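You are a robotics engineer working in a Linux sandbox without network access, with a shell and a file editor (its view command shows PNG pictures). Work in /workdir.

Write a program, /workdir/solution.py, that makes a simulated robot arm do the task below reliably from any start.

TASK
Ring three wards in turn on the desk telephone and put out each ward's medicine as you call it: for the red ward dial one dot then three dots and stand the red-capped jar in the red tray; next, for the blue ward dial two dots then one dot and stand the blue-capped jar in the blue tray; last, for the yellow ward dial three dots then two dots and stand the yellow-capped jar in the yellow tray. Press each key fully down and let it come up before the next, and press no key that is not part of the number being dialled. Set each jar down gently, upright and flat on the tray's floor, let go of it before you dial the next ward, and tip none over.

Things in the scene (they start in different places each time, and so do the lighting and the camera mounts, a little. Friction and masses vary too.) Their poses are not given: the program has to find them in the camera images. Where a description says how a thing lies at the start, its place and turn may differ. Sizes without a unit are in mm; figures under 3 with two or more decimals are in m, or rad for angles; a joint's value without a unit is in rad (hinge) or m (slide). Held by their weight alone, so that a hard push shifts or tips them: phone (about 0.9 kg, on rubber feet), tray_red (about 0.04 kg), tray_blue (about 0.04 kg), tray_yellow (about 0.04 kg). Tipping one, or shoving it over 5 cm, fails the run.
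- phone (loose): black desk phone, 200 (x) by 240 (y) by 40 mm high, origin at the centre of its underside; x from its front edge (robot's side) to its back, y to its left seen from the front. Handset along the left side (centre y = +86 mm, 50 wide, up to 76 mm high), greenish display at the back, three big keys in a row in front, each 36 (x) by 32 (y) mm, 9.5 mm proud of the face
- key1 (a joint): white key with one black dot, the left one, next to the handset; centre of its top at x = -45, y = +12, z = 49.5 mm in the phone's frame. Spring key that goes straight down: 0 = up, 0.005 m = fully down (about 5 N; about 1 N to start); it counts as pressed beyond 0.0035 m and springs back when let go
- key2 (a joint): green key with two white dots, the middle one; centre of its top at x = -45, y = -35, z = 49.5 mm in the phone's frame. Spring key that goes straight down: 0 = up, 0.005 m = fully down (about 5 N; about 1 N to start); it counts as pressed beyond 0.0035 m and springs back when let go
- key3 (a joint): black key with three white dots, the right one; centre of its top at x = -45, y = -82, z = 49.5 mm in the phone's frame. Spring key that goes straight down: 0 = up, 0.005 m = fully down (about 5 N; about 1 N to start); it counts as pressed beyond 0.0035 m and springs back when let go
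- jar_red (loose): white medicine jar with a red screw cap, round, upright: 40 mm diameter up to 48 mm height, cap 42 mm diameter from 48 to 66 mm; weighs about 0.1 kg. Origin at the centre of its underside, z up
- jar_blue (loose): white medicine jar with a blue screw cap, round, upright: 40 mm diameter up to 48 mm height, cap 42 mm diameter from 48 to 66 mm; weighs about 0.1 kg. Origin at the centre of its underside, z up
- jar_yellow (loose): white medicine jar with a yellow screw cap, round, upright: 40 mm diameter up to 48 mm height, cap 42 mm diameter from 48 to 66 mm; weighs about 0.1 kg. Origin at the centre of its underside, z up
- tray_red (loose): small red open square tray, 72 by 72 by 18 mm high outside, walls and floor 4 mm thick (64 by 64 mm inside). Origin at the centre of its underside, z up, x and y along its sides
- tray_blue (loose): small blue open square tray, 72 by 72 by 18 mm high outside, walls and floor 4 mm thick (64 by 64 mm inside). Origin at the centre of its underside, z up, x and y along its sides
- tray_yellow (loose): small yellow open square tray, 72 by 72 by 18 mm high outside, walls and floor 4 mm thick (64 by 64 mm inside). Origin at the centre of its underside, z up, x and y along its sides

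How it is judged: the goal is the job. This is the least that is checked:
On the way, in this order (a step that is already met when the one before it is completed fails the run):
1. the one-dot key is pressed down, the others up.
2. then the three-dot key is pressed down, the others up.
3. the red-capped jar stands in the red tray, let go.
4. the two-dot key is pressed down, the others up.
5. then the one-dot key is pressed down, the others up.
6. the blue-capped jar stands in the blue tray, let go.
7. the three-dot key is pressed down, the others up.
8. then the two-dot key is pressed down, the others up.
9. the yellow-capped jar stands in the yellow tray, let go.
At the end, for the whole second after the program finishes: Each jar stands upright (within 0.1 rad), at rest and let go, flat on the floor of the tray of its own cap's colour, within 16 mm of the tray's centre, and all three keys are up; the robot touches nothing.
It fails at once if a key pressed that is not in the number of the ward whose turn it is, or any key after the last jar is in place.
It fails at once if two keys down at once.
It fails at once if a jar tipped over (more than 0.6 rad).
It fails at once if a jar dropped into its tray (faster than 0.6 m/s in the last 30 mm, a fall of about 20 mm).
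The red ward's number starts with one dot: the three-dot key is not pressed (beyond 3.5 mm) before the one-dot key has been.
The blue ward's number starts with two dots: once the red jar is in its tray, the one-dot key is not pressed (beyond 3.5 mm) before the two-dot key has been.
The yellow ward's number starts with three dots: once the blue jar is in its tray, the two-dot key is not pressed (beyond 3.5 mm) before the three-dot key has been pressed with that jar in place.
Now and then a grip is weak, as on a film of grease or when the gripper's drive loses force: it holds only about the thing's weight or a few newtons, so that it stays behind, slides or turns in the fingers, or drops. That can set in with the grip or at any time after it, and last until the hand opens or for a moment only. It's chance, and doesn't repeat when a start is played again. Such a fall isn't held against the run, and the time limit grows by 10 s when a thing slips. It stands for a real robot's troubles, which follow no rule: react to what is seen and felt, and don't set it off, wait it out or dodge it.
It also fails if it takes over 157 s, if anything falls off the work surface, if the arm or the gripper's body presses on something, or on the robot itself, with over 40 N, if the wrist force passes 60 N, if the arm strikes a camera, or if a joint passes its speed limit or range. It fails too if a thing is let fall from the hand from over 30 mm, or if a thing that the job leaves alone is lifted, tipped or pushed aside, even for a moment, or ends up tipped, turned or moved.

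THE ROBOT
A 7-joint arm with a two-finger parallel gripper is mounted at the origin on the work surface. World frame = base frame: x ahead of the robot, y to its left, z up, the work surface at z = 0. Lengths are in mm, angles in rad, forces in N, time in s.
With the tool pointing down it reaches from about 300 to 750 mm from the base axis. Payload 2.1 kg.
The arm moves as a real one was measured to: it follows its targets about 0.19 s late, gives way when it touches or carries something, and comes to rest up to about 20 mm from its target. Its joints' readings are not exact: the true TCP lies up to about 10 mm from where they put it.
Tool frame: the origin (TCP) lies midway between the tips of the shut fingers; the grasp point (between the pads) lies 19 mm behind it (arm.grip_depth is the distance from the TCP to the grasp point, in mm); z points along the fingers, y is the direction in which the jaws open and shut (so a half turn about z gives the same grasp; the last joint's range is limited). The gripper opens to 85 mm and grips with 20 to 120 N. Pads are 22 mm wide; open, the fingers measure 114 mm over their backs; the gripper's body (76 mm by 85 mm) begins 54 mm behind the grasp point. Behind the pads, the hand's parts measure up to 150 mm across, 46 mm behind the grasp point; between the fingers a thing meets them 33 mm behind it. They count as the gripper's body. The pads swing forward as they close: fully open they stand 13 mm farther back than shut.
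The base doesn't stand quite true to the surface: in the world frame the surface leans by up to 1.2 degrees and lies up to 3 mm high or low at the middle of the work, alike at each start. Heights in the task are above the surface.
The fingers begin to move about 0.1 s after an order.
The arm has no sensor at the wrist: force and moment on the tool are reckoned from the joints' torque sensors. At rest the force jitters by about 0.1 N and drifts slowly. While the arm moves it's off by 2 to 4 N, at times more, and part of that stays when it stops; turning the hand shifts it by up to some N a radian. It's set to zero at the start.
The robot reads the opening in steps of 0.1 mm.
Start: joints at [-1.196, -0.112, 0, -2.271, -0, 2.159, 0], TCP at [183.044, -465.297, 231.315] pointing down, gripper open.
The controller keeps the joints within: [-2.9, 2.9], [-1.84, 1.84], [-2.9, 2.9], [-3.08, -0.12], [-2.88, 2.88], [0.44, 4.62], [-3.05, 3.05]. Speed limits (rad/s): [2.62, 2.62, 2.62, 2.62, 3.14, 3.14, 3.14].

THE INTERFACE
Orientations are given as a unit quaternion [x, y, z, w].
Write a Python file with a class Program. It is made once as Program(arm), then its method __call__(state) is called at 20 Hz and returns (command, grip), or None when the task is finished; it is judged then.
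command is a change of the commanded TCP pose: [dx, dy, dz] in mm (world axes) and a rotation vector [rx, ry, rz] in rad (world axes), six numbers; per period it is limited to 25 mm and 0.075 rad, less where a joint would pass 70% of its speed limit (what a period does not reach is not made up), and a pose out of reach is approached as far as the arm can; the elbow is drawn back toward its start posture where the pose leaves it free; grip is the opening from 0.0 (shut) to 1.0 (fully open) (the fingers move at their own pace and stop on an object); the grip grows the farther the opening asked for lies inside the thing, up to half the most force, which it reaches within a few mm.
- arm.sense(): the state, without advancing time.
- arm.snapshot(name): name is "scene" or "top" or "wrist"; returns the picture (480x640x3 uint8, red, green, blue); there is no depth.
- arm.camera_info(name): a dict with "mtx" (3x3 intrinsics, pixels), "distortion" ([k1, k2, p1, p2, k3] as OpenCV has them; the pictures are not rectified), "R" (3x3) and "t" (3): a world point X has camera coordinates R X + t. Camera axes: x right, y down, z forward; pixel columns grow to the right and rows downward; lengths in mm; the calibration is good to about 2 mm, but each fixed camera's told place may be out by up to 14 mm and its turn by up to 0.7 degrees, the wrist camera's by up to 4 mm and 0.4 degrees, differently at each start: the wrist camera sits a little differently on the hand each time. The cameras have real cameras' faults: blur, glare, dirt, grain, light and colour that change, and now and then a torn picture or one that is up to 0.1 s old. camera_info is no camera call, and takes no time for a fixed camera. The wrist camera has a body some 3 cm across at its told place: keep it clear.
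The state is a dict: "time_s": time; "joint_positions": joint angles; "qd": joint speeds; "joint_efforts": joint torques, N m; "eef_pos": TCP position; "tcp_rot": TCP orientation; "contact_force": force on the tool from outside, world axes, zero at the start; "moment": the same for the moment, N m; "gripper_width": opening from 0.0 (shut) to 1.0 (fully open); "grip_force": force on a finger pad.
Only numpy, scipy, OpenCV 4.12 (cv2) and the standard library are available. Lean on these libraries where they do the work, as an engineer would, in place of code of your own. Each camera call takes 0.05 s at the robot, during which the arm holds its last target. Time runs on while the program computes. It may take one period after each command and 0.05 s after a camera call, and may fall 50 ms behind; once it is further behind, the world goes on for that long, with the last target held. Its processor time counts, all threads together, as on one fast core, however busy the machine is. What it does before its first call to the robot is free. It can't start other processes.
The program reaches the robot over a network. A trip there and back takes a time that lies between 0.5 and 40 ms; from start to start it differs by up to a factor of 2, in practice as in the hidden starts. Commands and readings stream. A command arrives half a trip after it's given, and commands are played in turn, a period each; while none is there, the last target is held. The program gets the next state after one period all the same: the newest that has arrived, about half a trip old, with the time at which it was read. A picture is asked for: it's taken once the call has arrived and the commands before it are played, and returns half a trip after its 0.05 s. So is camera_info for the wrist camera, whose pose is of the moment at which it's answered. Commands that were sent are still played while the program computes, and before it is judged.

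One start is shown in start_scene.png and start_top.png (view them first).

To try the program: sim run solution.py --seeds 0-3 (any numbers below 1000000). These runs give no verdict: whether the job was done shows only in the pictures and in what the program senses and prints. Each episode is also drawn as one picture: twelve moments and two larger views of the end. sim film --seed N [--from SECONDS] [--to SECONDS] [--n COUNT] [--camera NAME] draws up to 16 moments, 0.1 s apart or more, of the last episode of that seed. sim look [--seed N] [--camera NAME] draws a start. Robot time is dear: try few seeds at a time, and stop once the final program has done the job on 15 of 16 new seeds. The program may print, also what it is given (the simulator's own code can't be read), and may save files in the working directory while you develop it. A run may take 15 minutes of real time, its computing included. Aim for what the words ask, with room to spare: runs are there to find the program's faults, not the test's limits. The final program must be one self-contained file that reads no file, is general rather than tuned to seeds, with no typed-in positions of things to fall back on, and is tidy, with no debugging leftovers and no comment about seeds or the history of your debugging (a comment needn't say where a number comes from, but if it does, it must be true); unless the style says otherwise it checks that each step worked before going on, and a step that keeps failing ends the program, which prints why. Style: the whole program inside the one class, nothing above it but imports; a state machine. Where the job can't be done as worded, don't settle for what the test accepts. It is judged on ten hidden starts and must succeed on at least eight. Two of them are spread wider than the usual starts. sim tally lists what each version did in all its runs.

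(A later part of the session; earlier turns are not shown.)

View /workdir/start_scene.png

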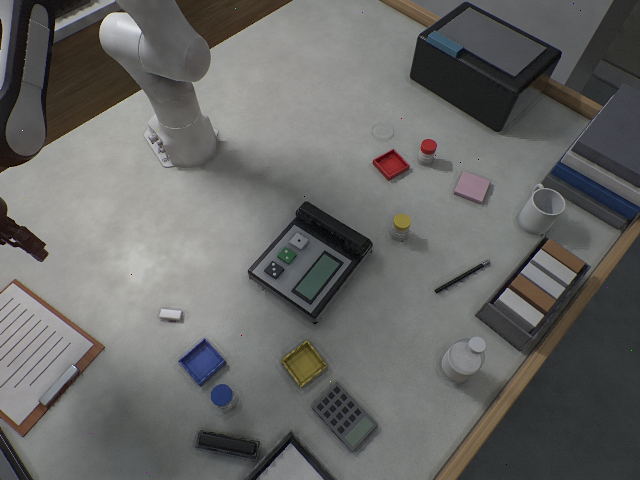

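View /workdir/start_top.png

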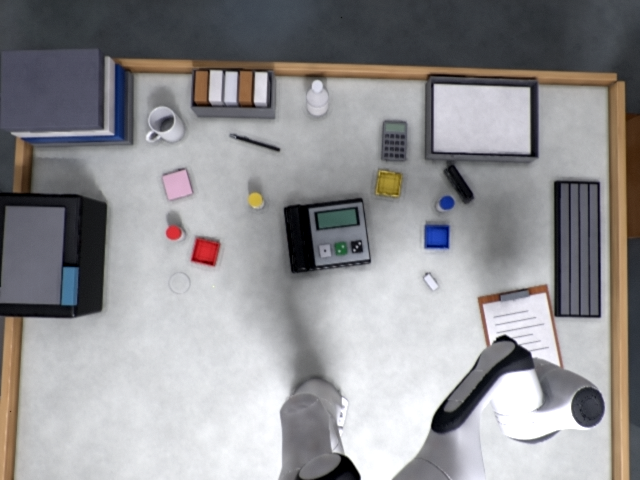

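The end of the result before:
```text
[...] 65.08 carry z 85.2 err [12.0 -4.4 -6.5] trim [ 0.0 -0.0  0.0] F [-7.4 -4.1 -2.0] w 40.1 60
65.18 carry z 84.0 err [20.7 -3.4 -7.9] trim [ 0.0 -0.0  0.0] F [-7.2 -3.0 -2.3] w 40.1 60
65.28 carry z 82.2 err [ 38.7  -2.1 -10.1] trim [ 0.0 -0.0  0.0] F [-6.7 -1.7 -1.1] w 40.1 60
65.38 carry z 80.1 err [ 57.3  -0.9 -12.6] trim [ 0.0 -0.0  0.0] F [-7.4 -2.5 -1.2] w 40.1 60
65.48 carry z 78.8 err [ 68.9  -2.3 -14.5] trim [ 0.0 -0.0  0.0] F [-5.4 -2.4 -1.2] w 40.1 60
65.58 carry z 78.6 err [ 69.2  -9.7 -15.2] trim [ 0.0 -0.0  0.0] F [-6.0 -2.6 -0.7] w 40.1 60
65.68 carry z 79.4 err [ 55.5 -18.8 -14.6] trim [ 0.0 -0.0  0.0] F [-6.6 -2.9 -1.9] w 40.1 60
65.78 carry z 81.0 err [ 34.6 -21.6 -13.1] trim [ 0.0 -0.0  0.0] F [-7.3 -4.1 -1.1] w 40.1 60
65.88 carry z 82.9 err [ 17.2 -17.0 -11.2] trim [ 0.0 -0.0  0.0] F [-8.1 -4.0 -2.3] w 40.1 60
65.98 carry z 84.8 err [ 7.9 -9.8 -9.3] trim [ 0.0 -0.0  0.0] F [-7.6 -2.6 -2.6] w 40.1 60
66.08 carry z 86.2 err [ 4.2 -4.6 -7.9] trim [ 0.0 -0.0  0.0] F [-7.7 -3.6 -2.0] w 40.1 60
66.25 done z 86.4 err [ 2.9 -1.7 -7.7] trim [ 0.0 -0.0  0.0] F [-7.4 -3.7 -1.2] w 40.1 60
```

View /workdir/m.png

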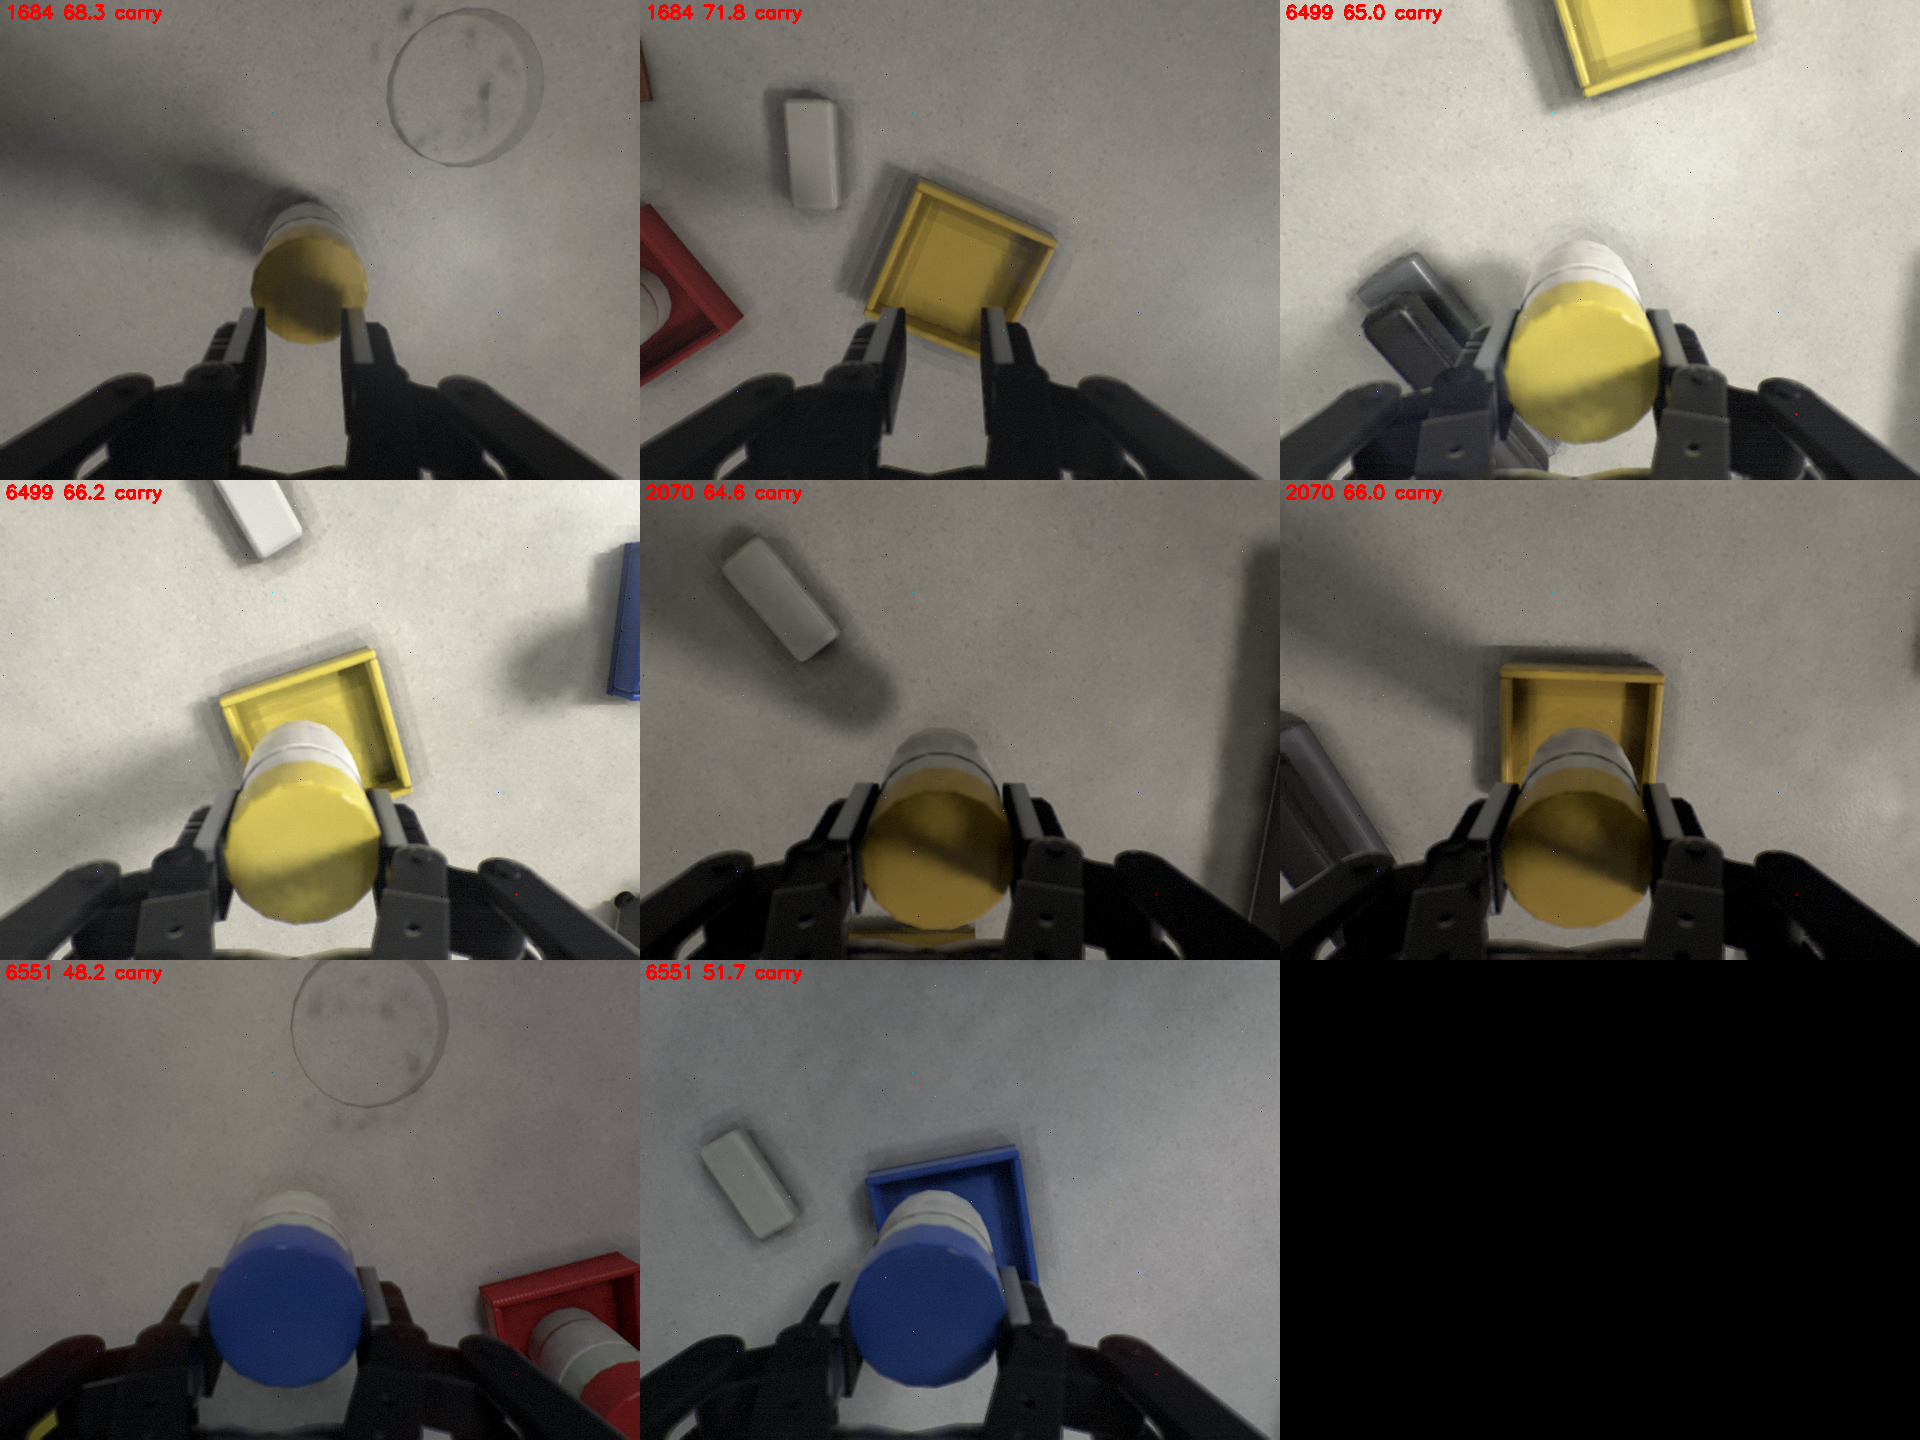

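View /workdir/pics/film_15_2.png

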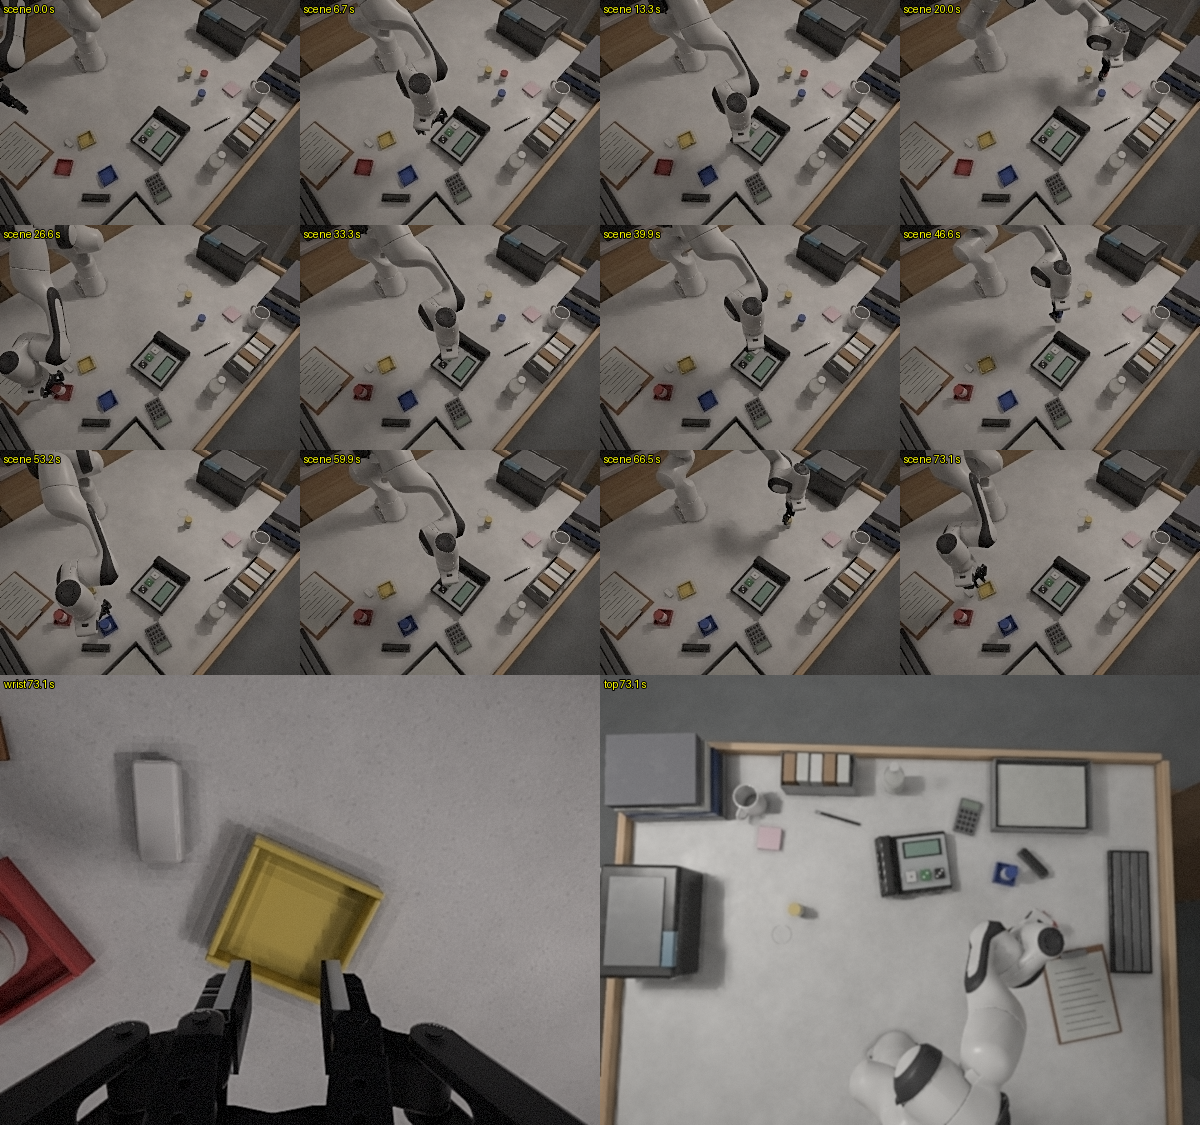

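```bash
cd /workdir; cat > solution.py <<'E'
from collections import Counter, deque
from types import SimpleNamespace

import cv2
import numpy as np
from scipy.optimize import least_squares
from scipy.sparse import csgraph, diags
from scipy.spatial import KDTree
from scipy.spatial.transform import Rotation


class Program:
    """Dials three wards and stands each ward's jar in its tray.

    A state machine: each state_* method is a generator that yields one command a period and
    returns the name of the next state. The usual way is

        survey, sight_trays, map, and for each ward:
        sight_phone, press (twice), sight_jar, grasp, carry, set_down, inspect.

    A weak grip leads to put_aside, a missing thing to search, repeated failure to give_up.
    The fixed cameras give a rough map; every press, grasp and set-down is aimed with the wrist
    camera and checked by force, opening or picture.
    Lengths are in mm. A hand pose is [x, y, z, yaw, pitch], pitch being about the jaw axis.
    A thing's pose is [x, y, z, yaw].
    """

    WARDS = (("red", (1, 3)), ("blue", (2, 1)), ("yellow", (3, 2)))
    HUES = {"red": (0, 16), "yellow": (49, 18), "blue": (224, 22)}  # centre and half-width, degrees
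    KEY_Y = {1: 12.0, 2: -35.0, 3: -82.0}
    KEY_X, KEY_TOP, KEY_TRAVEL = -45.0, 49.5, 5.0
    DOTS = ((1, 0), (2, -6), (2, 6), (3, -9), (3, 0), (3, 9))  # key, step along its diagonal
    CAP_RADIUS, CAP_BOTTOM, CAP_TOP, TRAY_FLOOR = 21.0, 48.0, 66.0, 4.0
    REACH = (240.0, 780.0)

    PERIOD = 0.05
    LAG = 5  # periods by which the arm trails its target
    ALL_AXES, LEVEL_AXES, NO_AXES = (1, 1, 1), (1, 1, 0), (0, 0, 0)
    TRAVEL_Z, SEARCH_Z = 135.0, 270.0
    GRASP_Z = 34.0  # TCP above the jar's foot
    CARRY_GAP = 56.0  # jar's foot above the desk
    VIEWPOINTS = ((0, 0), (55, 45), (55, -45), (-30, 0))  # hand from the thing looked at
    STROKE = 85.0
    JAR_OPENING, JAR_SQUEEZE = 72.0 / STROKE, 28.0 / STROKE
    PRESS_FORCE, SEAT_FORCE, BUMP_FORCE, FIRM_GRIP = 9.0, 4.0, 9.0, 20.0
    MAX_TRIES = 4

    def __init__(self, arm):
        cv2.setNumThreads(1)
        self.arm = arm
        turn = np.linspace(0, 2 * np.pi, 32, endpoint=False)
        self.compass = np.c_[np.cos(turn), np.sin(turn)]
        self.shapes = {
            "jar": np.array([(*way, z) for z in (self.CAP_BOTTOM, self.CAP_TOP)
                             for way in self.CAP_RADIUS * self.compass]),
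            "tray": np.array([(x, y, z) for x in (-35.5, 35.5) for y in (-35.5, 35.5) for z in (1, 17.5)]),
        }
        self.things = {}
        self.sighted_trays = set()
        self.views = []
        self.clutter = self.dark_clutter = None
        self.wanted = self.after_search = None
        self.held = None
        self.ward = self.digit = 0
        self.failures = Counter()
        self.grip = 1.0
        self.now = arm.sense()
        self.begin_motion()
        self.read_wrist_mount()
        self.state = "survey"
        self.activity = self.state_survey()

    def __call__(self, state):
        self.now = state
        while self.state != "done":
            try:
                return next(self.activity)
            except StopIteration as stop:
                self.state = stop.value
                if self.state != "done":
                    self.activity = getattr(self, "state_" + self.state)()
        return None

    @property
    def colour(self):
        return self.WARDS[self.ward][0]

    def retry(self, why, state):
        """The state to go on with after a failed step: `state`, or giving up if it keeps failing."""
        self.failures[self.ward, self.state] += 1
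        print(f"{self.now['time_s']:.0f} s, {self.colour} ward: {why}")
        return state if self.failures[self.ward, self.state] < self.MAX_TRIES else "give_up"

    def look_for(self, thing, then):
        """Sets up a search for a thing, after which the work goes on in state `then`."""
        self.wanted, self.after_search = thing, then
        return "search"

    # ---------------------------------------------------------------- states

    def state_survey(self):
        """Finds the trays roughly. The wrist picture serves to calibrate that camera's mount."""
        self.picture("wrist")
        self.views = [self.picture(name) for name in ("top", "scene")]
        for colour in self.HUES:
            self.note(("tray", colour), self.views)
        yield from self.hold(1)
        return "sight_trays"

    def state_sight_trays(self):
        """Measures the trays from close by, now that no jar in the hand hides them."""
        trays = [("tray", colour) for colour in self.HUES if colour not in self.sighted_trays]
        for tray in trays:
            if tray not in self.things:
                return self.look_for(tray, "sight_trays")
        for tray in sorted(trays, key=lambda thing: self.things[thing][1]):
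            if not (yield from self.sight(tray, self.bearing(self.things[tray]))):
                return self.retry(f"the {tray[1]} tray is not where expected", self.look_for(tray, "sight_trays"))
            self.sighted_trays.add(tray[1])
        return "map" if self.clutter is None else "sight_jar"

    def state_map(self):
        """Lines the first pictures up with the measured trays and maps everything else in them."""
        for view in self.views:
            shifts = [self.things["tray", colour][:2] - pose[:2]
                      for colour in self.HUES for pose in self.find(view, "tray", colour)[:1]]
            shifts = [shift for shift in shifts if np.linalg.norm(shift) < 60]
            view.place[:2] += np.mean(shifts or [np.zeros(2)], axis=0)
        for thing in [("phone", None)] + [("jar", colour) for colour in self.HUES]:
            if thing not in self.things and not self.note(thing, self.views):
                return self.look_for(thing, "map")
        self.map_clutter(self.views[0])
        yield from self.hold(1)
        return "sight_phone"

    def state_sight_phone(self):
        phone = self.things["phone", None]
        keys = self.key_position(phone, 2)
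        self.grip = 1.0
        for aside in ((45, 0), (75, 50), (75, -50), (10, 0)):
            yield from self.travel([*(keys[:2] + self.turned(aside, phone[3])), self.TRAVEL_Z, phone[3], 0])
            found = self.measure_phone(self.picture("wrist"), phone)
            if found is not None:
                self.things["phone", None] = found
                return "press"
        return self.retry("the keys cannot be made out", self.look_for(("phone", None), "sight_phone"))

    def state_press(self):
        key = self.WARDS[self.ward][1][self.digit]
        phone = self.things["phone", None]
        top = self.key_position(phone, key)
        above = [*top[:2], top[2] + 30, phone[3], 0]
        self.grip = 0.0
        yield from self.glide([above], 200)
        yield from self.hold(self.LAG)
        stopped = yield from self.feel_down(top[2] - 20, self.PRESS_FORCE, 35)
        yield from self.hold(3)
        miss = self.tcp() - top + [0, 0, self.KEY_TRAVEL]
        yield from self.glide([above], 150)
        yield from self.hold(self.LAG)
        if not stopped or np.any(np.abs(miss) > (14, 14, 8)):
            return self.retry(f"key {key} did not bottom out where it should", "sight_phone")
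        self.digit += 1
        return "press" if self.digit < 2 else "sight_jar"

    def state_sight_jar(self):
        jar = "jar", self.colour
        yield from self.rise()
        self.grip = 1.0
        if not (yield from self.sight(jar, self.free_yaw(self.things[jar]))):
            return self.retry("the jar is not where expected", self.look_for(jar, "sight_jar"))
        return "grasp"

    def state_grasp(self):
        jar = self.things["jar", self.colour]
        stops = [[*jar[:2], z, self.goal[3], 0] for z in (self.goal[2], jar[2] + 70, jar[2] + self.GRASP_Z)]
        self.grip = self.JAR_OPENING
        rest = self.push()
        for waypoints, speed in ((stops[:2], 100), (stops[2:], 50)):
            descent = self.glide(waypoints, speed, self.LEVEL_AXES)
            if not (yield from self.watched(descent, lambda: self.push() - rest < self.BUMP_FORCE)):
                return self.retry("the fingers bumped into something", "sight_jar")
        yield from self.settle((3, 3, 6), self.ALL_AXES)
        self.grip = self.JAR_SQUEEZE
        yield from self.hold(10)
        if not (self.gripping() and self.firm()):
            yield from self.release()
            return self.retry("the fingers have no firm grip on the jar", "sight_jar")
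        self.held = self.attitude(self.goal).inv().apply(jar[:3] - self.tcp())
        return "carry"

    def state_carry(self):
        """Carries the jar low and over bare desk, so that a slip does little harm."""
        jar, tray = self.things["jar", self.colour], self.things["tray", self.colour]
        route = self.route(jar[:2], tray[:2])
        along = np.r_[0, np.cumsum(np.linalg.norm(np.diff(route, axis=0), axis=1) + 1e-3)]
        heights = np.array([jar[2], tray[2]]) + self.GRASP_Z + self.CARRY_GAP
        columns = [np.interp(along, along[[0, -1]], ends)
                   for ends in (heights, (self.goal[3], self.free_yaw(tray)), (0, 0))]
        waypoints = np.column_stack([route, *columns])

        def secure():
            return self.gripping() and (self.firm() or not self.bare(self.goal))

        for leg, speed in ((waypoints[:1], 110), (waypoints, 220)):
            if (yield from self.watched(self.glide(leg, speed), secure)):
                yield from self.watched(self.hold(self.LAG), secure)
            if not self.gripping():
                return (yield from self.lost_jar())
            self.measure_held()
            if (not self.firm() or self.held[2] > self.GRASP_Z + 12) and self.bare(self.goal):
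                return self.retry("the grip is failing", "put_aside")
        return "set_down"

    def state_put_aside(self):
        """Stands the jar on the desk right below, to take a fresh grip."""
        foot = np.r_[self.goal[:2], self.desk_height(self.goal), 0]
        if not (yield from self.lower_jar(foot[2], 45)):
            return (yield from self.lost_jar())
        self.things["jar", self.colour] = foot
        yield from self.release()
        return "sight_jar"

    def state_set_down(self):
        tray = self.things["tray", self.colour]
        floor = tray[2] + self.TRAY_FLOOR
        over = tray[:2] - self.attitude(self.goal).apply(self.held)[:2]
        hover = np.r_[over, self.goal[2:]]
        yield from self.glide([hover], 60, self.LEVEL_AXES)
        if not (yield from self.lower_jar(floor, 30)):
            return (yield from self.lost_jar())
        self.measure_held()
        foot = self.tcp() + self.attitude(self.goal).apply(self.held)
        if foot[2] - floor > 9 or np.linalg.norm(foot[:2] - tray[:2]) > 13:
            yield from self.glide([hover], 80)
            return self.retry("the jar did not come down on the tray's floor", "set_down")
        self.things["jar", self.colour] = np.r_[tray[:2], floor, 0]
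        yield from self.release()
        return "inspect"

    def state_inspect(self):
        tray = self.things["tray", self.colour]
        seat = self.things["jar", self.colour]
        for aside in self.VIEWPOINTS:
            yield from self.travel([*(tray[:2] + self.turned(aside, self.goal[3])), self.TRAVEL_Z, self.goal[3], 0])
            foot = self.locate_cap(self.picture("wrist"), seat, (24, 24, 14))
            if foot is not None and np.linalg.norm(foot[:2] - seat[:2]) < 13 and abs(foot[2] - seat[2]) < 9:
                if self.ward + 1 == len(self.WARDS):
                    return "done"
                self.ward, self.digit = self.ward + 1, 0
                return "sight_phone"
        return self.retry("the jar does not stand in its tray", "sight_jar")

    def state_search(self):
        """Looks for the wanted thing with all cameras: from here, then from stops across the desk."""
        yield from self.rise()
        self.grip = 1.0
        here = self.bearing(self.goal)
        stops = [np.r_[self.goal[:2] + self.turned((40, 0), self.goal[3]), self.SEARCH_Z, self.goal[3], 0]]
        stops += [[*self.turned((540, 0), way), self.SEARCH_Z, way, 0]
                  for way in sorted((-0.9, -0.3, 0.3, 0.9), key=lambda way: way * np.sign(-here))]
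        for stop in stops:
            yield from self.travel(stop)
            if self.note(self.wanted, (self.picture(name) for name in ("wrist", "top", "scene"))):
                return self.after_search
        kind, colour = self.wanted
        return self.retry(f"no camera shows the {colour or 'desk'} {kind} upright", "search")

    def state_give_up(self):
        print(f"giving up at the {self.colour} ward: the step above keeps failing")
        yield from self.hold(1)
        return "done"

    # ---------------------------------------------------------------- handling

    def sight(self, thing, yaw):
        """Measures a jar or tray near its mapped place, trying further viewpoints against glare."""
        guess = self.things[thing]
        for aside in self.VIEWPOINTS:
            yield from self.travel([*(guess[:2] + self.turned(aside, yaw)), self.TRAVEL_Z, yaw, 0])
            view = self.picture("wrist")
            found = [pose for pose in self.find(view, *thing) if np.linalg.norm(pose[:2] - guess[:2]) < 70]
            if not found and thing[0] == "jar":
                found = [self.locate_cap(view, guess, (36, 36, 12))]
            if found and found[0] is not None:
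                self.things[thing] = found[0]
                return True
        return False

    def lower_jar(self, floor, speed):
        """Lowers the held jar until it is felt to stand, about at height `floor`; False if it is lost."""
        descent = self.feel_down(floor + self.GRASP_Z - 12, self.SEAT_FORCE, speed)
        if not (yield from self.watched(descent, self.gripping)):
            return False
        for z in np.linspace(self.goal[2], self.tcp()[2] - 1, 4):
            yield self.command(np.r_[self.goal[:2], z, self.goal[3:]])
        yield from self.hold(4)
        return True

    def release(self):
        self.grip = self.JAR_OPENING
        yield from self.hold(9)

    def lost_jar(self):
        """Gets the hand clear of a jar that has slipped out; returns the state that goes after it."""
        jar, tray = ("jar", self.colour), self.things["tray", self.colour]
        self.things[jar] = np.r_[self.tcp()[:2], self.desk_height(self.tcp()), 0]
        self.grip = self.JAR_OPENING
        yield from self.rise()
        return self.retry("the jar slipped out of the fingers", "sight_jar")

    # ---------------------------------------------------------------- senses

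    def tcp(self):
        return np.array(self.now["eef_pos"], float)

    def hand(self):
        return Rotation.from_quat(self.now["tcp_rot"])

    def opening(self):
        return self.now["gripper_width"] * self.STROKE

    def push(self):
        return self.now["contact_force"][2]

    def gripping(self):
        return 35 < self.opening() < 47

    def firm(self):
        return self.now["grip_force"] > self.FIRM_GRIP

    # ---------------------------------------------------------------- motion

    def begin_motion(self):
        self.goal = np.r_[self.tcp(), self.bearing(self.hand().apply([1, 0, 0])), 0.0]
        self.sent = self.tcp(), self.hand()
        self.trim = np.zeros(3)
        self.trail = deque([self.tcp()] * self.LAG, self.LAG)

    def command(self, pose, servo=NO_AXES):
        """One period's command. Along the `servo` axes a trim works off the joints' friction."""
        self.goal = np.array(pose, float)
        error = np.clip(self.trail[0] - self.tcp(), -6, 6)
        steady = np.abs(self.goal[:3] - self.trail[0]) < 6
        self.trim = np.clip(self.trim + 0.13 * error * steady * servo, -20, 20)
        self.trail.append(self.goal[:3])
        position, attitude = self.goal[:3] + self.trim, self.attitude(self.goal)
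        change = np.r_[position - self.sent[0], (attitude * self.sent[1].inv()).as_rotvec()]
        self.sent = position, attitude
        return change, self.grip

    def hold(self, periods):
        for _ in range(periods):
            yield self.command(self.goal)

    def glide(self, waypoints, speed, servo=NO_AXES):
        """Runs through the waypoints at up to `speed` mm/s, with eased ends and rounded corners."""
        poses = np.vstack([self.goal, waypoints])
        legs = np.diff(poses, axis=0)
        seconds = np.maximum(np.linalg.norm(legs[:, :3], axis=1) / speed, np.linalg.norm(legs[:, 3:], axis=1) / 1.1)
        knots = np.r_[0, np.cumsum(seconds + 1e-6)]
        window = np.hanning(int(5 + speed / 50))[1:-1]
        times = np.arange(2 - len(window), knots[-1] / self.PERIOD + len(window)) * self.PERIOD
        track = [np.convolve(np.interp(times, knots, column), window / window.sum(), "valid") for column in poses.T]
        for pose in np.transpose(track):
            if not any(servo):
                self.trim *= 0.7
            yield self.command(pose, servo)

    @staticmethod
    def watched(motion, all_well):
        """Plays a motion for as long as all_well() holds; True if it ran to its end."""
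        for command in motion:
            yield command
            if not all_well():
                return False
        return True

    def settle(self, tolerance=np.inf, servo=NO_AXES):
        """Waits until the hand is at rest within `tolerance` of its goal, for 1.5 s at most."""
        yield from self.hold(self.LAG)
        for _ in range(25):
            still = np.abs(np.take(self.now["qd"], [1, 3, 5, 6])).max() < 0.03
            if still and np.all(np.abs(self.tcp() - self.goal[:3]) < tolerance):
                return
            yield self.command(self.goal, servo)

    def rise(self):
        if self.goal[2] < self.TRAVEL_Z - 1:
            yield from self.glide([np.r_[self.goal[:2], self.TRAVEL_Z, self.goal[3:]]], 200)

    def travel(self, pose):
        """Goes to `pose` by way of the travel height and comes to rest, ready for a picture."""
        yield from self.rise()
        yield from self.glide([pose], 350)
        yield from self.settle()
        yield from self.hold(2)

    def feel_down(self, lowest, force, speed):
        """Lowers the hand until it is pushed back with `force` (True) or has sunk to `lowest` (False)."""
        loads = []
        while self.tcp()[2] > lowest and self.goal[2] > lowest - 30:
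            loads.append(self.push())
            extra = np.array(loads[-2:]) - np.median(loads[:14])
            if extra.min() > force:
                return True
            servo = self.LEVEL_AXES if extra.max() < 2 else self.NO_AXES
            yield self.command(self.goal - [0, 0, speed * self.PERIOD, 0, 0], servo)
        return False

    # ---------------------------------------------------------------- geometry and planning

    @staticmethod
    def attitude(pose):
        return Rotation.from_euler("ZYX", [pose[3], pose[4], np.pi])

    @staticmethod
    def bearing(point):
        return np.arctan2(point[1], point[0])

    @staticmethod
    def turned(points, yaw):
        c, s = np.cos(yaw), np.sin(yaw)
        return np.asarray(points, float) @ np.array([[c, s], [-s, c]])

    @staticmethod
    def lattice(*axes):
        return np.stack(np.meshgrid(*axes, indexing="ij"), axis=-1).reshape(-1, len(axes))

    def placed(self, points, pose):
        """Points of a thing's own frame in the world."""
        points = np.asarray(points, float)
        return np.c_[self.turned(points[:, :2], pose[3]), points[:, 2]] + pose[:3]

    def key_position(self, phone, key):
        return self.placed([(self.KEY_X, self.KEY_Y[key], self.KEY_TOP)], phone)[0]

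    def desk_height(self, spot):
        """The desk's height by a plane through the mapped trays and phone, held level where they say little."""
        feet = np.array([pose[:3] for (kind, _), pose in self.things.items() if kind != "jar"])
        middle = feet.mean(axis=0)
        spread = feet - middle
        slope = np.linalg.solve(spread[:, :2].T @ spread[:, :2] + 1e4 * np.eye(2), spread[:, :2].T @ spread[:, 2])
        return middle[2] + slope @ (spot[:2] - middle[:2])

    def tall_things(self):
        """Points on the plan of all that the hand or a carried jar could strike."""
        phone = self.placed(self.lattice(range(-100, 101, 10), range(-120, 121, 10), [0]), self.things["phone", None])
        jars = [self.things["jar", colour][:2] + self.CAP_RADIUS * self.compass
                for colour in self.HUES if colour != self.colour]
        return np.vstack([phone[:, :2], self.dark_clutter, *jars])

    def low_things(self):
        """Points on the plan of all else that a jar must not be stood on."""
        square = self.lattice(range(-36, 37, 12), range(-36, 37, 12), [0])
        return np.vstack([self.clutter, *(self.placed(square, self.things["tray", c])[:, :2] for c in self.HUES)])

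    def bare(self, pose):
        """Whether there is room to stand the jar on the desk below this hand pose and open the fingers."""
        low = np.linalg.norm(self.low_things() - pose[:2], axis=1).min()
        return low > 28 and self.finger_room(self.tall_things() - pose[:2], pose[3]) > 8

    def finger_room(self, points, yaw):
        """The gap between the open fingers at the origin and the nearest of the points."""
        return np.linalg.norm(np.maximum(np.abs(self.turned(points, -yaw)) - (15, 54), 0), axis=1).min()

    def free_yaw(self, spot):
        """The hand's yaw that leaves the fingers most room at `spot`, without needless turning."""
        tall, other = self.tall_things() - spot[:2], self.clutter - spot[:2]
        turns = np.linspace(-1.6, 1.6, 33)
        yaws = self.bearing(spot) + turns
        room = [min(self.finger_room(tall, yaw), 30) + 0.3 * min(self.finger_room(other, yaw), 20) for yaw in yaws]
        return yaws[np.argmax(room - 2 * np.abs(yaws - self.goal[3]) - np.abs(turns))]

    def route(self, start, end):
        """A short way on the plan, well clear of tall things, off low ones and within easy reach."""
        xs, ys = np.arange(150, 781, 10.0), np.arange(-700, 701, 10.0)
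        cells = self.lattice(xs, ys)
        tall, low = (KDTree(points).query(cells, distance_upper_bound=90)[0]
                     for points in (self.tall_things(), self.low_things()))
        radius = np.hypot(*cells.T)
        cost = 1 + (np.maximum(85 - tall, 0) / 22) ** 4 + np.clip((45 - low) / 6, 0, 4)
        cost += (np.maximum(310 - radius, 0) / 20) ** 2 + (np.maximum(radius - 690, 0) / 10) ** 2
        steps = [1, len(ys) - 1, len(ys), len(ys) + 1]
        links = [(cost[step:] + cost[:-step]) * length for step, length in zip(steps, (1, 2 ** 0.5, 1, 2 ** 0.5))]
        cost[np.abs(cells[:, 1]) == ys[-1]] = 1e6
        first, cell = KDTree(cells).query([start, end])[1]
        before = csgraph.dijkstra(diags(links, steps).tocsr(), False, first, return_predecessors=True)[1]
        way = [end]
        while (cell := before[cell]) >= 0 and cell != first:
            way.append(cells[cell])
        inner = cv2.approxPolyDP(np.array([start, *way[::-1]], np.float32), 6, False)[1:-1, 0]
        return np.vstack([start, inner, end])

    # ---------------------------------------------------------------- cameras

    def read_wrist_mount(self):
        self.wrist_lens = self.arm.camera_info("wrist")
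        axes = self.wrist_lens["R"]
        self.mount_axes = axes @ self.hand().as_matrix()
        self.mount_place = self.hand().inv().apply(-axes.T @ self.wrist_lens["t"] - self.tcp())
        self.mount_errors = []

    def mount_error(self, image):
        """How far the wrist camera is from its told place, by the open fingertips; None if unclear."""
        lens = SimpleNamespace(matrix=self.wrist_lens["mtx"], axes=self.mount_axes, place=self.mount_place)
        shade = cv2.GaussianBlur(image.max(axis=2), (0, 0), 1.5)
        tips = np.array([(x, side * self.STROKE / 2, -13) for side in (1, -1) for x in (0, -9.5)])
        told = self.project(lens, tips).round().astype(int)
        seen = []
        for (u, v), (_, tip_v), inward in zip(told[::2], told[1::2], (1, -1)):
            across = inward * np.gradient(shade[v:v + 24, u - 28:u + 29].mean(axis=0))
            edge = u - 28 + np.argmax(across)
            face = edge - 13 * inward
            along = -np.gradient(shade[tip_v - 28:tip_v + 29, face - 3:face + 4].mean(axis=1))
            if min(across.max(), along.max()) < 0.05:
                return None
            seen += [edge, tip_v - 28 + np.argmax(along)]
        fit = least_squares(lambda e: self.project(lens, tips - e)[range(4), (0, 1, 0, 1)] - seen, np.zeros(3))
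        return fit.x if np.abs(fit.fun).max() < 2 and np.abs(fit.x).max() < 9 else None

    def picture(self, name):
        """A rectified picture, scaled so that the desk is white, with its camera's model."""
        raw = cv2.medianBlur(self.arm.snapshot(name), 3)
        self.now = self.arm.sense()
        info = self.wrist_lens if name == "wrist" else self.arm.camera_info(name)
        sample = raw[::8, ::8].reshape(-1, 3)
        level = sample.min(axis=1)
        white = np.maximum(np.median(sample[level >= np.percentile(level, 60)], axis=0), 1)
        image = cv2.undistort(raw, info["mtx"], info["distortion"]) / white.astype(np.float32)
        if name == "wrist":
            error = self.mount_error(image) if self.opening() > self.STROKE - 0.5 else None
            if error is not None:
                self.mount_errors.append(error)
            mount = self.mount_place + np.median(self.mount_errors or [np.zeros(3)], axis=0)
            axes, place = self.mount_axes @ self.hand().as_matrix().T, self.tcp() + self.hand().apply(mount)
        else:
            axes, place = info["R"], -info["R"].T @ info["t"]
        return SimpleNamespace(image=image, matrix=info["mtx"], axes=axes, place=place, close=name == "wrist")

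    @staticmethod
    def project(view, points):
        pixels = (np.asarray(points, float) - view.place) @ (view.matrix @ view.axes).T
        return pixels[..., :2] / pixels[..., 2:]

    @staticmethod
    def cast(view, pixels, z):
        """Where the pixels' rays meet the level plane at height z."""
        rays = np.c_[pixels, np.ones(len(pixels))] @ np.linalg.inv(view.matrix).T @ view.axes
        return view.place + rays * ((z - view.place[2]) / rays[:, 2:])

    @staticmethod
    def sample(image, pixels):
        return cv2.remap(image, pixels.astype(np.float32), None, cv2.INTER_LINEAR, borderMode=cv2.BORDER_REPLICATE)

    def plan_view(self, view, frame, z, xs, ys):
        """The picture resampled on the grid xs (rows) by ys (columns) at height z in a thing's frame."""
        pixels = self.project(view, self.placed(self.lattice(xs, ys, [z]), frame))
        return self.sample(view.image, pixels.reshape(len(xs), len(ys), 2))

    # ---------------------------------------------------------------- finding things

    def note(self, thing, views):
        """Maps a thing from the first of the views that shows it; False if none does."""
        for view in views:
            found = self.find_phone(view) if thing[0] == "phone" else self.find(view, *thing)
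            if found:
                self.things[thing] = found[0]
                return True
        return False

    def map_clutter(self, view):
        """Notes where the desk is not bare, by edges. Dark things are taken to be tall."""
        xs, ys = np.arange(200, 850, 4.0), np.arange(-700, 701, 4.0)
        plan = cv2.GaussianBlur(self.plan_view(view, np.zeros(4), 15.0, xs, ys).max(axis=2), (0, 0), 0.8)
        desk = cv2.morphologyEx(plan, cv2.MORPH_CLOSE, np.ones((21, 21))) + 0.01
        edges = np.hypot(*np.gradient(plan)) / desk > 0.05
        dark = cv2.morphologyEx((plan < 0.5 * desk).astype(np.uint8), cv2.MORPH_OPEN, np.ones((4, 4))) > 0
        cells = self.lattice(xs, ys)
        unknown = np.ones(len(cells), bool)
        for (kind, _), pose in self.things.items():
            if kind != "phone":
                outline = self.cast(view, self.project(view, self.placed([(0, 0, 0), (0, 0, 55)], pose)), 15.0)
                centres, radius = (outline[:, :2], 34) if kind == "jar" else ([pose[:2]], 56)
                unknown &= KDTree(centres).query(cells)[0] > radius
        self.dark_clutter = cells[dark.ravel() & unknown]
        self.clutter = np.vstack([cells[edges.ravel() & unknown], self.dark_clutter, [(0, 0)]])

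    def tint(self, image, colour):
        """How strongly each pixel shows the colour, from 0 to about 1."""
        hue, saturation, value = cv2.split(cv2.cvtColor(image, cv2.COLOR_RGB2HSV))
        centre, spread = self.HUES[colour]
        miss = np.abs((hue - centre + 180) % 360 - 180)
        return saturation * value / (0.8 * value + 0.2) * np.clip((spread + 6 - miss) / 8, 0, 1)

    def blobs(self, view, colour):
        """Yields the convex outline and the strength of the colour's patches, at several thresholds."""
        tint = self.tint(view.image, colour)
        for threshold in (0.12, 0.2, 0.3, 0.42):
            mask = (tint > threshold).astype(np.uint8)
            if view.close:
                mask = cv2.morphologyEx(mask, cv2.MORPH_OPEN, np.ones((3, 3)))
            for contour in cv2.findContours(mask, cv2.RETR_EXTERNAL, cv2.CHAIN_APPROX_SIMPLE)[0]:
                hull = cv2.convexHull(contour)
                if cv2.contourArea(hull) > (600 if view.close else 60):
                    x, y, w, h = cv2.boundingRect(hull)
                    yield hull[:, 0].astype(float), np.percentile(tint[y:y + h, x:x + w], 85)

    def fit_outline(self, view, outline, shape, start):
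        """Fits a shape's pose to a convex outline; returns the pose and the misfit in pixels."""
        extent = (outline @ self.compass.T).max(axis=0) + 0.5
        height_doubt = 20 if view.close else 2

        def misfit(pose):
            gaps = (self.project(view, self.placed(shape, pose)) @ self.compass.T).max(axis=0) - extent
            return np.r_[gaps, (pose[2] - start[2]) / height_doubt]

        fit = least_squares(misfit, start, loss="soft_l1", x_scale=[1, 1, 1, 0.03], max_nfev=15)
        return fit.x, np.sqrt(np.mean(fit.fun[:-1] ** 2))

    def find(self, view, kind, colour):
        """The poses of what looks like this jar or tray in a picture, the likeliest first."""
        shape = self.shapes[kind]
        size = np.ptp(shape[:, 0])
        found = []
        for outline, strength in self.blobs(view, colour):
            flat = self.cast(view, outline, shape[:, 2].mean())[:, :2]
            centre, sides, angle = cv2.minAreaRect(flat.astype(np.float32))
            within_reach = self.REACH[0] < np.hypot(*centre) < self.REACH[1]
            if not within_reach or min(sides) < 0.75 * size or max(sides) > size + 26:
                continue
            pose, misfit = self.fit_outline(view, outline, shape, [*centre, 0, np.radians(angle)])
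            if misfit < 1.6 and abs(pose[2]) < 25 and strength > 0.22:
                found.append((strength - 0.2 * misfit, pose))
        return [pose for _, pose in sorted(found, key=lambda item: -item[0])]

    def locate_cap(self, view, guess, spans):
        """The pose of the ward's jar within ±spans of `guess`, by its cap's edges, or None.

        Unlike `find`, this works with the tray of the same colour behind the cap.
        """
        rims = self.shapes["jar"]
        facing = rims[:, :2] @ (view.place[:2] - guess[:2]) > 0
        rims = rims[facing == (rims[:, 2] == self.CAP_BOTTOM)]
        along = self.project(view, guess[:3] + rims + rims[:, [1, 0, 2]] * (-0.01, 0.01, 0))
        along -= self.project(view, guess[:3] + rims)
        tx, ty = (along / np.linalg.norm(along, axis=1, keepdims=True)).T
        millimetre = view.matrix[0, 0] / (view.place[2] - guess[2] - self.CAP_TOP)
        shade = np.log(view.image + np.float32(0.15))
        foot = guess[:3]
        for step, extents, blur in ((2.0, spans, 0.9), (0.5, (2.5, 2.5, 5), 0.5)):
            smooth = cv2.GaussianBlur(shade, (0, 0), blur * millimetre)
            gx, gy = (cv2.Sobel(smooth, -1, *order, scale=millimetre / 8) for order in ((1, 0), (0, 1)))
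            tensor = cv2.merge([cv2.transform(p, np.ones((1, 3))) for p in (gx * gx, gx * gy, gy * gy)])
            offsets = self.lattice(*(np.arange(-e, e + 0.1, s) for e, s in zip(extents, (step, step, 2 * step))))
            feet = self.placed(offsets, np.r_[foot, self.goal[3]])
            xx, xy, yy = cv2.split(self.sample(tensor, self.project(view, feet[:, None] + rims)))
            crossing = np.maximum((xx - yy) * (ty * ty - tx * tx) - 4 * xy * tx * ty, 0)
            clarity = crossing / (xx + yy + 0.03 ** 2)
            best = np.argmax((clarity * crossing ** 0.1).mean(axis=1))
            foot, coverage = feet[best], clarity[best].mean()
        face = self.sample(view.image, self.project(view, foot + rims * (0.7, 0.7, 1))[None])
        self.last = coverage, np.median(self.tint(face, self.colour))
        return np.r_[foot, 0] if coverage > 0.6 and np.median(self.tint(face, self.colour)) > 0.15 else None

    def measure_held(self):
        """Updates where the held jar's foot is in the tool frame, if the picture shows it."""
        view = self.picture("wrist")
        guess = np.r_[self.tcp() + self.hand().apply([0, 0, self.GRASP_Z + 12]), 0]
        jar = self.locate_cap(view, guess, (14, 4, 20))
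        if jar is not None:
            self.held = self.hand().inv().apply(jar[:3] - self.tcp())

    def phone_drawing(self, xs, ys):
        """The phone from above in white-balanced colours, on a grid in its own frame."""
        x, y = np.meshgrid(xs, ys, indexing="ij")
        drawing = np.ones((*x.shape, 3), np.float32)
        body, face, bezel = (0, 0, 100, 120, 0.2), (0, -35, 86, 80, 0.8), (46, -35, 30, 65, 0.2)
        display = (46, -35, 24, 56, (0.45, 0.68, 0.55))
        keys = [(self.KEY_X, self.KEY_Y[key], 18, 16, shade)
                for key, shade in ((1, 1.05), (2, (0.25, 0.6, 0.3)), (3, 0.2))]
        for cx, cy, half_x, half_y, shade in (body, face, bezel, display, *keys):
            drawing[(np.abs(x - cx) < half_x) & (np.abs(y - cy) < half_y)] = shade
        return drawing

    def match_phone(self, view, frame, span, step, part, yaws):
        """Score and pose of the best match of a `part` (x and y ranges) of the drawing about `frame`."""
        xs, ys = (np.arange(-half, half, step) for half in span)
        plan = self.plan_view(view, frame, 44.0, xs, ys)
        tx, ty = (np.arange(low, high, step) for low, high in part)
        drawing = cv2.GaussianBlur(self.phone_drawing(tx, ty), (0, 0), 0.8)
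        origin = (float(-ty[0] / step), float(-tx[0] / step))
        matches = []
        for yaw in yaws:
            warp = cv2.getRotationMatrix2D(origin, np.degrees(yaw), 1)
            template = cv2.warpAffine(drawing, warp, drawing.shape[1::-1], borderMode=cv2.BORDER_REPLICATE)
            _, score, _, (column, row) = cv2.minMaxLoc(cv2.matchTemplate(plan, template, cv2.TM_CCOEFF_NORMED))
            spot = self.placed([(xs[row] - tx[0], ys[column] - ty[0], 0)], frame)[0]
            matches.append((score, np.r_[spot, frame[3] + yaw]))
        return max(matches, key=lambda match: match[0])

    def find_phone(self, view):
        """The phone's rough pose in a wide view, as a list of one or none."""
        middle = np.array([np.mean(self.REACH), 0, 0, 0])
        score, pose = self.match_phone(view, middle, (400, 520), 4.0, ((-140, 140), (-152, 152)),
                                       np.arange(-1.54, 1.55, 0.07))
        return [pose] if score > 0.62 else []

    def measure_phone(self, view, guess):
        """The phone's pose from the dots on its keys in a wrist picture, or None."""
        _, rough = self.match_phone(view, guess, (150, 190), 2.0, ((-90, 24), (-120, 56)),
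                                    np.arange(-0.12, 0.121, 0.03))
        offsets = np.arange(-14, 14.1, 0.5)
        disc = (np.hypot(*np.meshgrid(offsets[15:-15], offsets[15:-15])) < 3.6).astype(np.float32)
        dots, seen = [], []
        for key, step in self.DOTS:
            dot = np.array([self.KEY_X + step, self.KEY_Y[key] - step, self.KEY_TOP])
            patch = self.plan_view(view, rough, dot[2], dot[0] + offsets, dot[1] + offsets).min(axis=2)
            match = cv2.matchTemplate(-patch if key == 1 else patch, disc, cv2.TM_CCOEFF_NORMED)
            _, likeness, _, (column, row) = cv2.minMaxLoc(match)
            if likeness > 0.7:
                dots.append(dot)
                shift = np.array([row, column, 0]) * 0.5 - (7.5, 7.5, 0)
                seen.append(self.project(view, self.placed([dot + shift], rough))[0])
        if len(dots) < 4 or np.ptp(np.array(dots)[:, 1]) < 80:
            return None
        fit = least_squares(lambda p: (self.project(view, self.placed(dots, p)) - seen).ravel(), rough)
        return fit.x if np.abs(fit.fun).max() < 2.5 and abs(fit.x[2]) < 25 else None
E
cat > dev/off.py <<'E'
import sys,pickle,glob,cv2,numpy as np,time
sys.path.insert(0,'/workdir')
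from solution import Program
np.set_printoptions(precision=1,suppress=True,linewidth=160)
class Fake:
    def set(s,p): s.p=p
    def snapshot(s,n): return s.p[1]
    def camera_info(s,n): return s.p[2]
    def sense(s): return s.p[3]
def mk(pics):
    a=Fake(); w=[p for p in pics if p[0]=='wrist'][0]; a.set(w); P=Program(a)
    def view(p): a.set(p); return P.picture(p[0])
    return P,view
E
cat > dev/v4.py <<'E'
import sys; sys.path.insert(0,'dev')
from off import *
for f in sorted(glob.glob('data/r_*'))[2:]:
    l,pics=pickle.load(open(f,'rb')); P,view=mk(pics); print(f); n=0; trays={}
    for p in pics:
        if p[0]!='wrist': continue
        v=view(p); P.goal[3]=P.bearing(P.hand().apply([1,0,0])); t=time.time()
        if p[4]=='sight_trays':
            for w,(c,_) in enumerate(P.WARDS):
                r=P.find(v,'tray',c)
                if r and np.linalg.norm(r[0][:2]-P.tcp()[:2])<50:
                    trays[c]=r[0]; P.ward=w; print(' empty',P.locate_cap(v,r[0]+[0,0,4,0],(36,36,12)),np.round(P.last,2)*100,round(time.time()-t,2))
            P.ward=0
        if p[4]=='sight_jar':
            r=P.find(v,'jar',P.colour)[0]; print(' jar',r,P.locate_cap(v,r+[5,5,3,0],(36,36,12))-r,np.round(P.last,2)*100)
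        if p[4]=='carry':
            P.held=None; P.measure_held(); print('   held',P.held,np.round(P.last,2)*100,round(time.time()-t,2))
        if p[4]=='inspect':
            s=trays[P.colour]+[0,0,4,0]; r=P.locate_cap(v,s,(24,24,14)); print(' inspect',r if r is None else r-s,np.round(P.last,2)*100); P.ward+=1
E
python3 dev/v4.py
```

```text
data/r_1799218744671191684.pkl
 empty None [60. 42.] 0.06
 empty None [60. 49.] 0.04
 empty [ 375.9 -333.2   20.     0. ] [64. 59.] 0.05
 jar [554.3 375.3  -8.    0.1] [ 0.9  0.5 -3.  -0.1] [94. 43.]
   held [-1.3  0.  33. ] [86. 34.] 0.02
   held [ 0.5 -0.8 34. ] [88. 41.] 0.02
 inspect [ 2.3 -2.2 -8.  -0.7] [90. 55.]
 jar [628.7 261.3  -5.6   0.3] [ 2.4  0.3 -7.  -0.3] [96. 53.]
   held [ 0.7  0.  35. ] [81. 40.] 0.02
   held [ 1.  -0.8 34. ] [85. 44.] 0.02
 inspect [ 1.9 -2.2 -8.  -1.4] [90. 51.]
 jar [475.8 330.7  -7.    0.5] [ 2.   0.2 -6.  -0.5] [93. 52.]
   held None [55.  0.] 0.02
   held None [53.  0.] 0.02
data/r_1799218744723636551.pkl
 empty [ 400.6 -302.3   25.7    0. ] [70. 59.] 0.04
 empty [519.2 178.   20.4   0. ] [67. 59.] 0.05
 empty [524.4 471.2   3.8   0. ] [62. 69.] 0.04
 jar [ 636.5 -217.9    6.1    1.3] [-0.  -2.1 -4.  -1.3] [96. 60.]
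   held [-1.5  0.9 37. ] [83. 54.] 0.02
   held [-1.   0.4 37. ] [87. 61.] 0.02
 inspect [ 5.   0.2 -8.  -0.1] [84. 67.]
 jar [440.3 348.8  -9.3   1.2] [ 2.  -0.6 -5.  -1.2] [96. 60.]
   held [-8.3  0.5 34.9] [89. 66.] 0.02
   held [-6.9 -0.8 35.9] [87. 60.] 0.02
 inspect [  2.7  -1.9 -10.   -0. ] [83. 61.]
 jar [ 594.7 -297.8    6.9    1.2] [ 1.9 -1.4 -5.  -1.2] [95. 56.]
   held [-4.9 -0.4 36.9] [91. 57.] 0.02
   held [-5.   0.8 36. ] [90. 57.] 0.02
 inspect [ 3.4 -0.7 -8.  -1.4] [89. 57.]
data/r_1799218744731552070.pkl
 empty [ 571.4 -325.9   14.7    0. ] [70. 62.] 0.07
 empty [548.8 234.7  17.7   0. ] [68. 55.] 0.05
 empty [536.6 348.1   5.5   0. ] [70. 48.] 0.04
 jar [521.7 158.7  -2.3   0. ] [ 0.1  1.5 -5.  -0. ] [92. 54.]
   held [ 2.   0.1 37. ] [85. 52.] 0.02
   held [ 1.2  0.5 37. ] [88. 51.] 0.02
 inspect [ 5.5 -0.5 -5.  -0. ] [84. 58.]
 jar [ 502.6 -368.3    6.2    1. ] [ 1.7 -0.3 -5.  -1. ] [94. 63.]
   held [12.5  1.  46.2] [86. 61.] 0.02
   held [ 1.7  0.4 32. ] [85. 51.] 0.02
 inspect [ 4.5 -2.  -7.  -1.1] [81. 60.]
 jar [ 437.5 -301.2    6.9    1.6] [ 1.9 -0.4 -6.  -1.6] [94. 60.]
   held [ 0.6  0.5 35. ] [82. 59.] 0.02
   held [ 0.2  0.9 35. ] [87. 58.] 0.02
 inspect [-7.  -4.  13.  -1.5] [80. 60.]
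data/r_1799218744749226499.pkl
 empty [ 474.7 -338.8   31.5    0. ] [73. 51.] 0.06
 empty [ 413.3 -159.8   26.5    0. ] [64. 57.] 0.04
 empty [404.5 336.9   7.9   0. ] [68. 61.] 0.04
 jar [549.2 304.9  -5.6   1.6] [ 2.6  0.2 -7.  -1.6] [96. 62.]
   held [-4.3  0.  33.9] [91. 51.] 0.02
   held [-2.7 -0.3 34. ] [93. 51.] 0.02
 inspect [ 2.8 -2.7 -5.  -1.3] [85. 64.]
 jar [353.3 252.2  -7.1   0.6] [ 2.2  0.  -7.  -0.6] [95. 60.]
   held [-1.4 -0.5 38. ] [86. 50.] 0.02
   held [-0.9 -0.9 38. ] [89. 47.] 0.02
 inspect [  4.   -4.1 -13.   -0.1] [92. 61.]
 jar [ 604.  -365.7    8.     0.1] [ 1.8 -0.2 -5.  -0.1] [92. 51.]
   held [-3.3 -0.4 35.9] [85. 50.] 0.02
   held [-2.6  1.3 35. ] [89. 47.] 0.02
```

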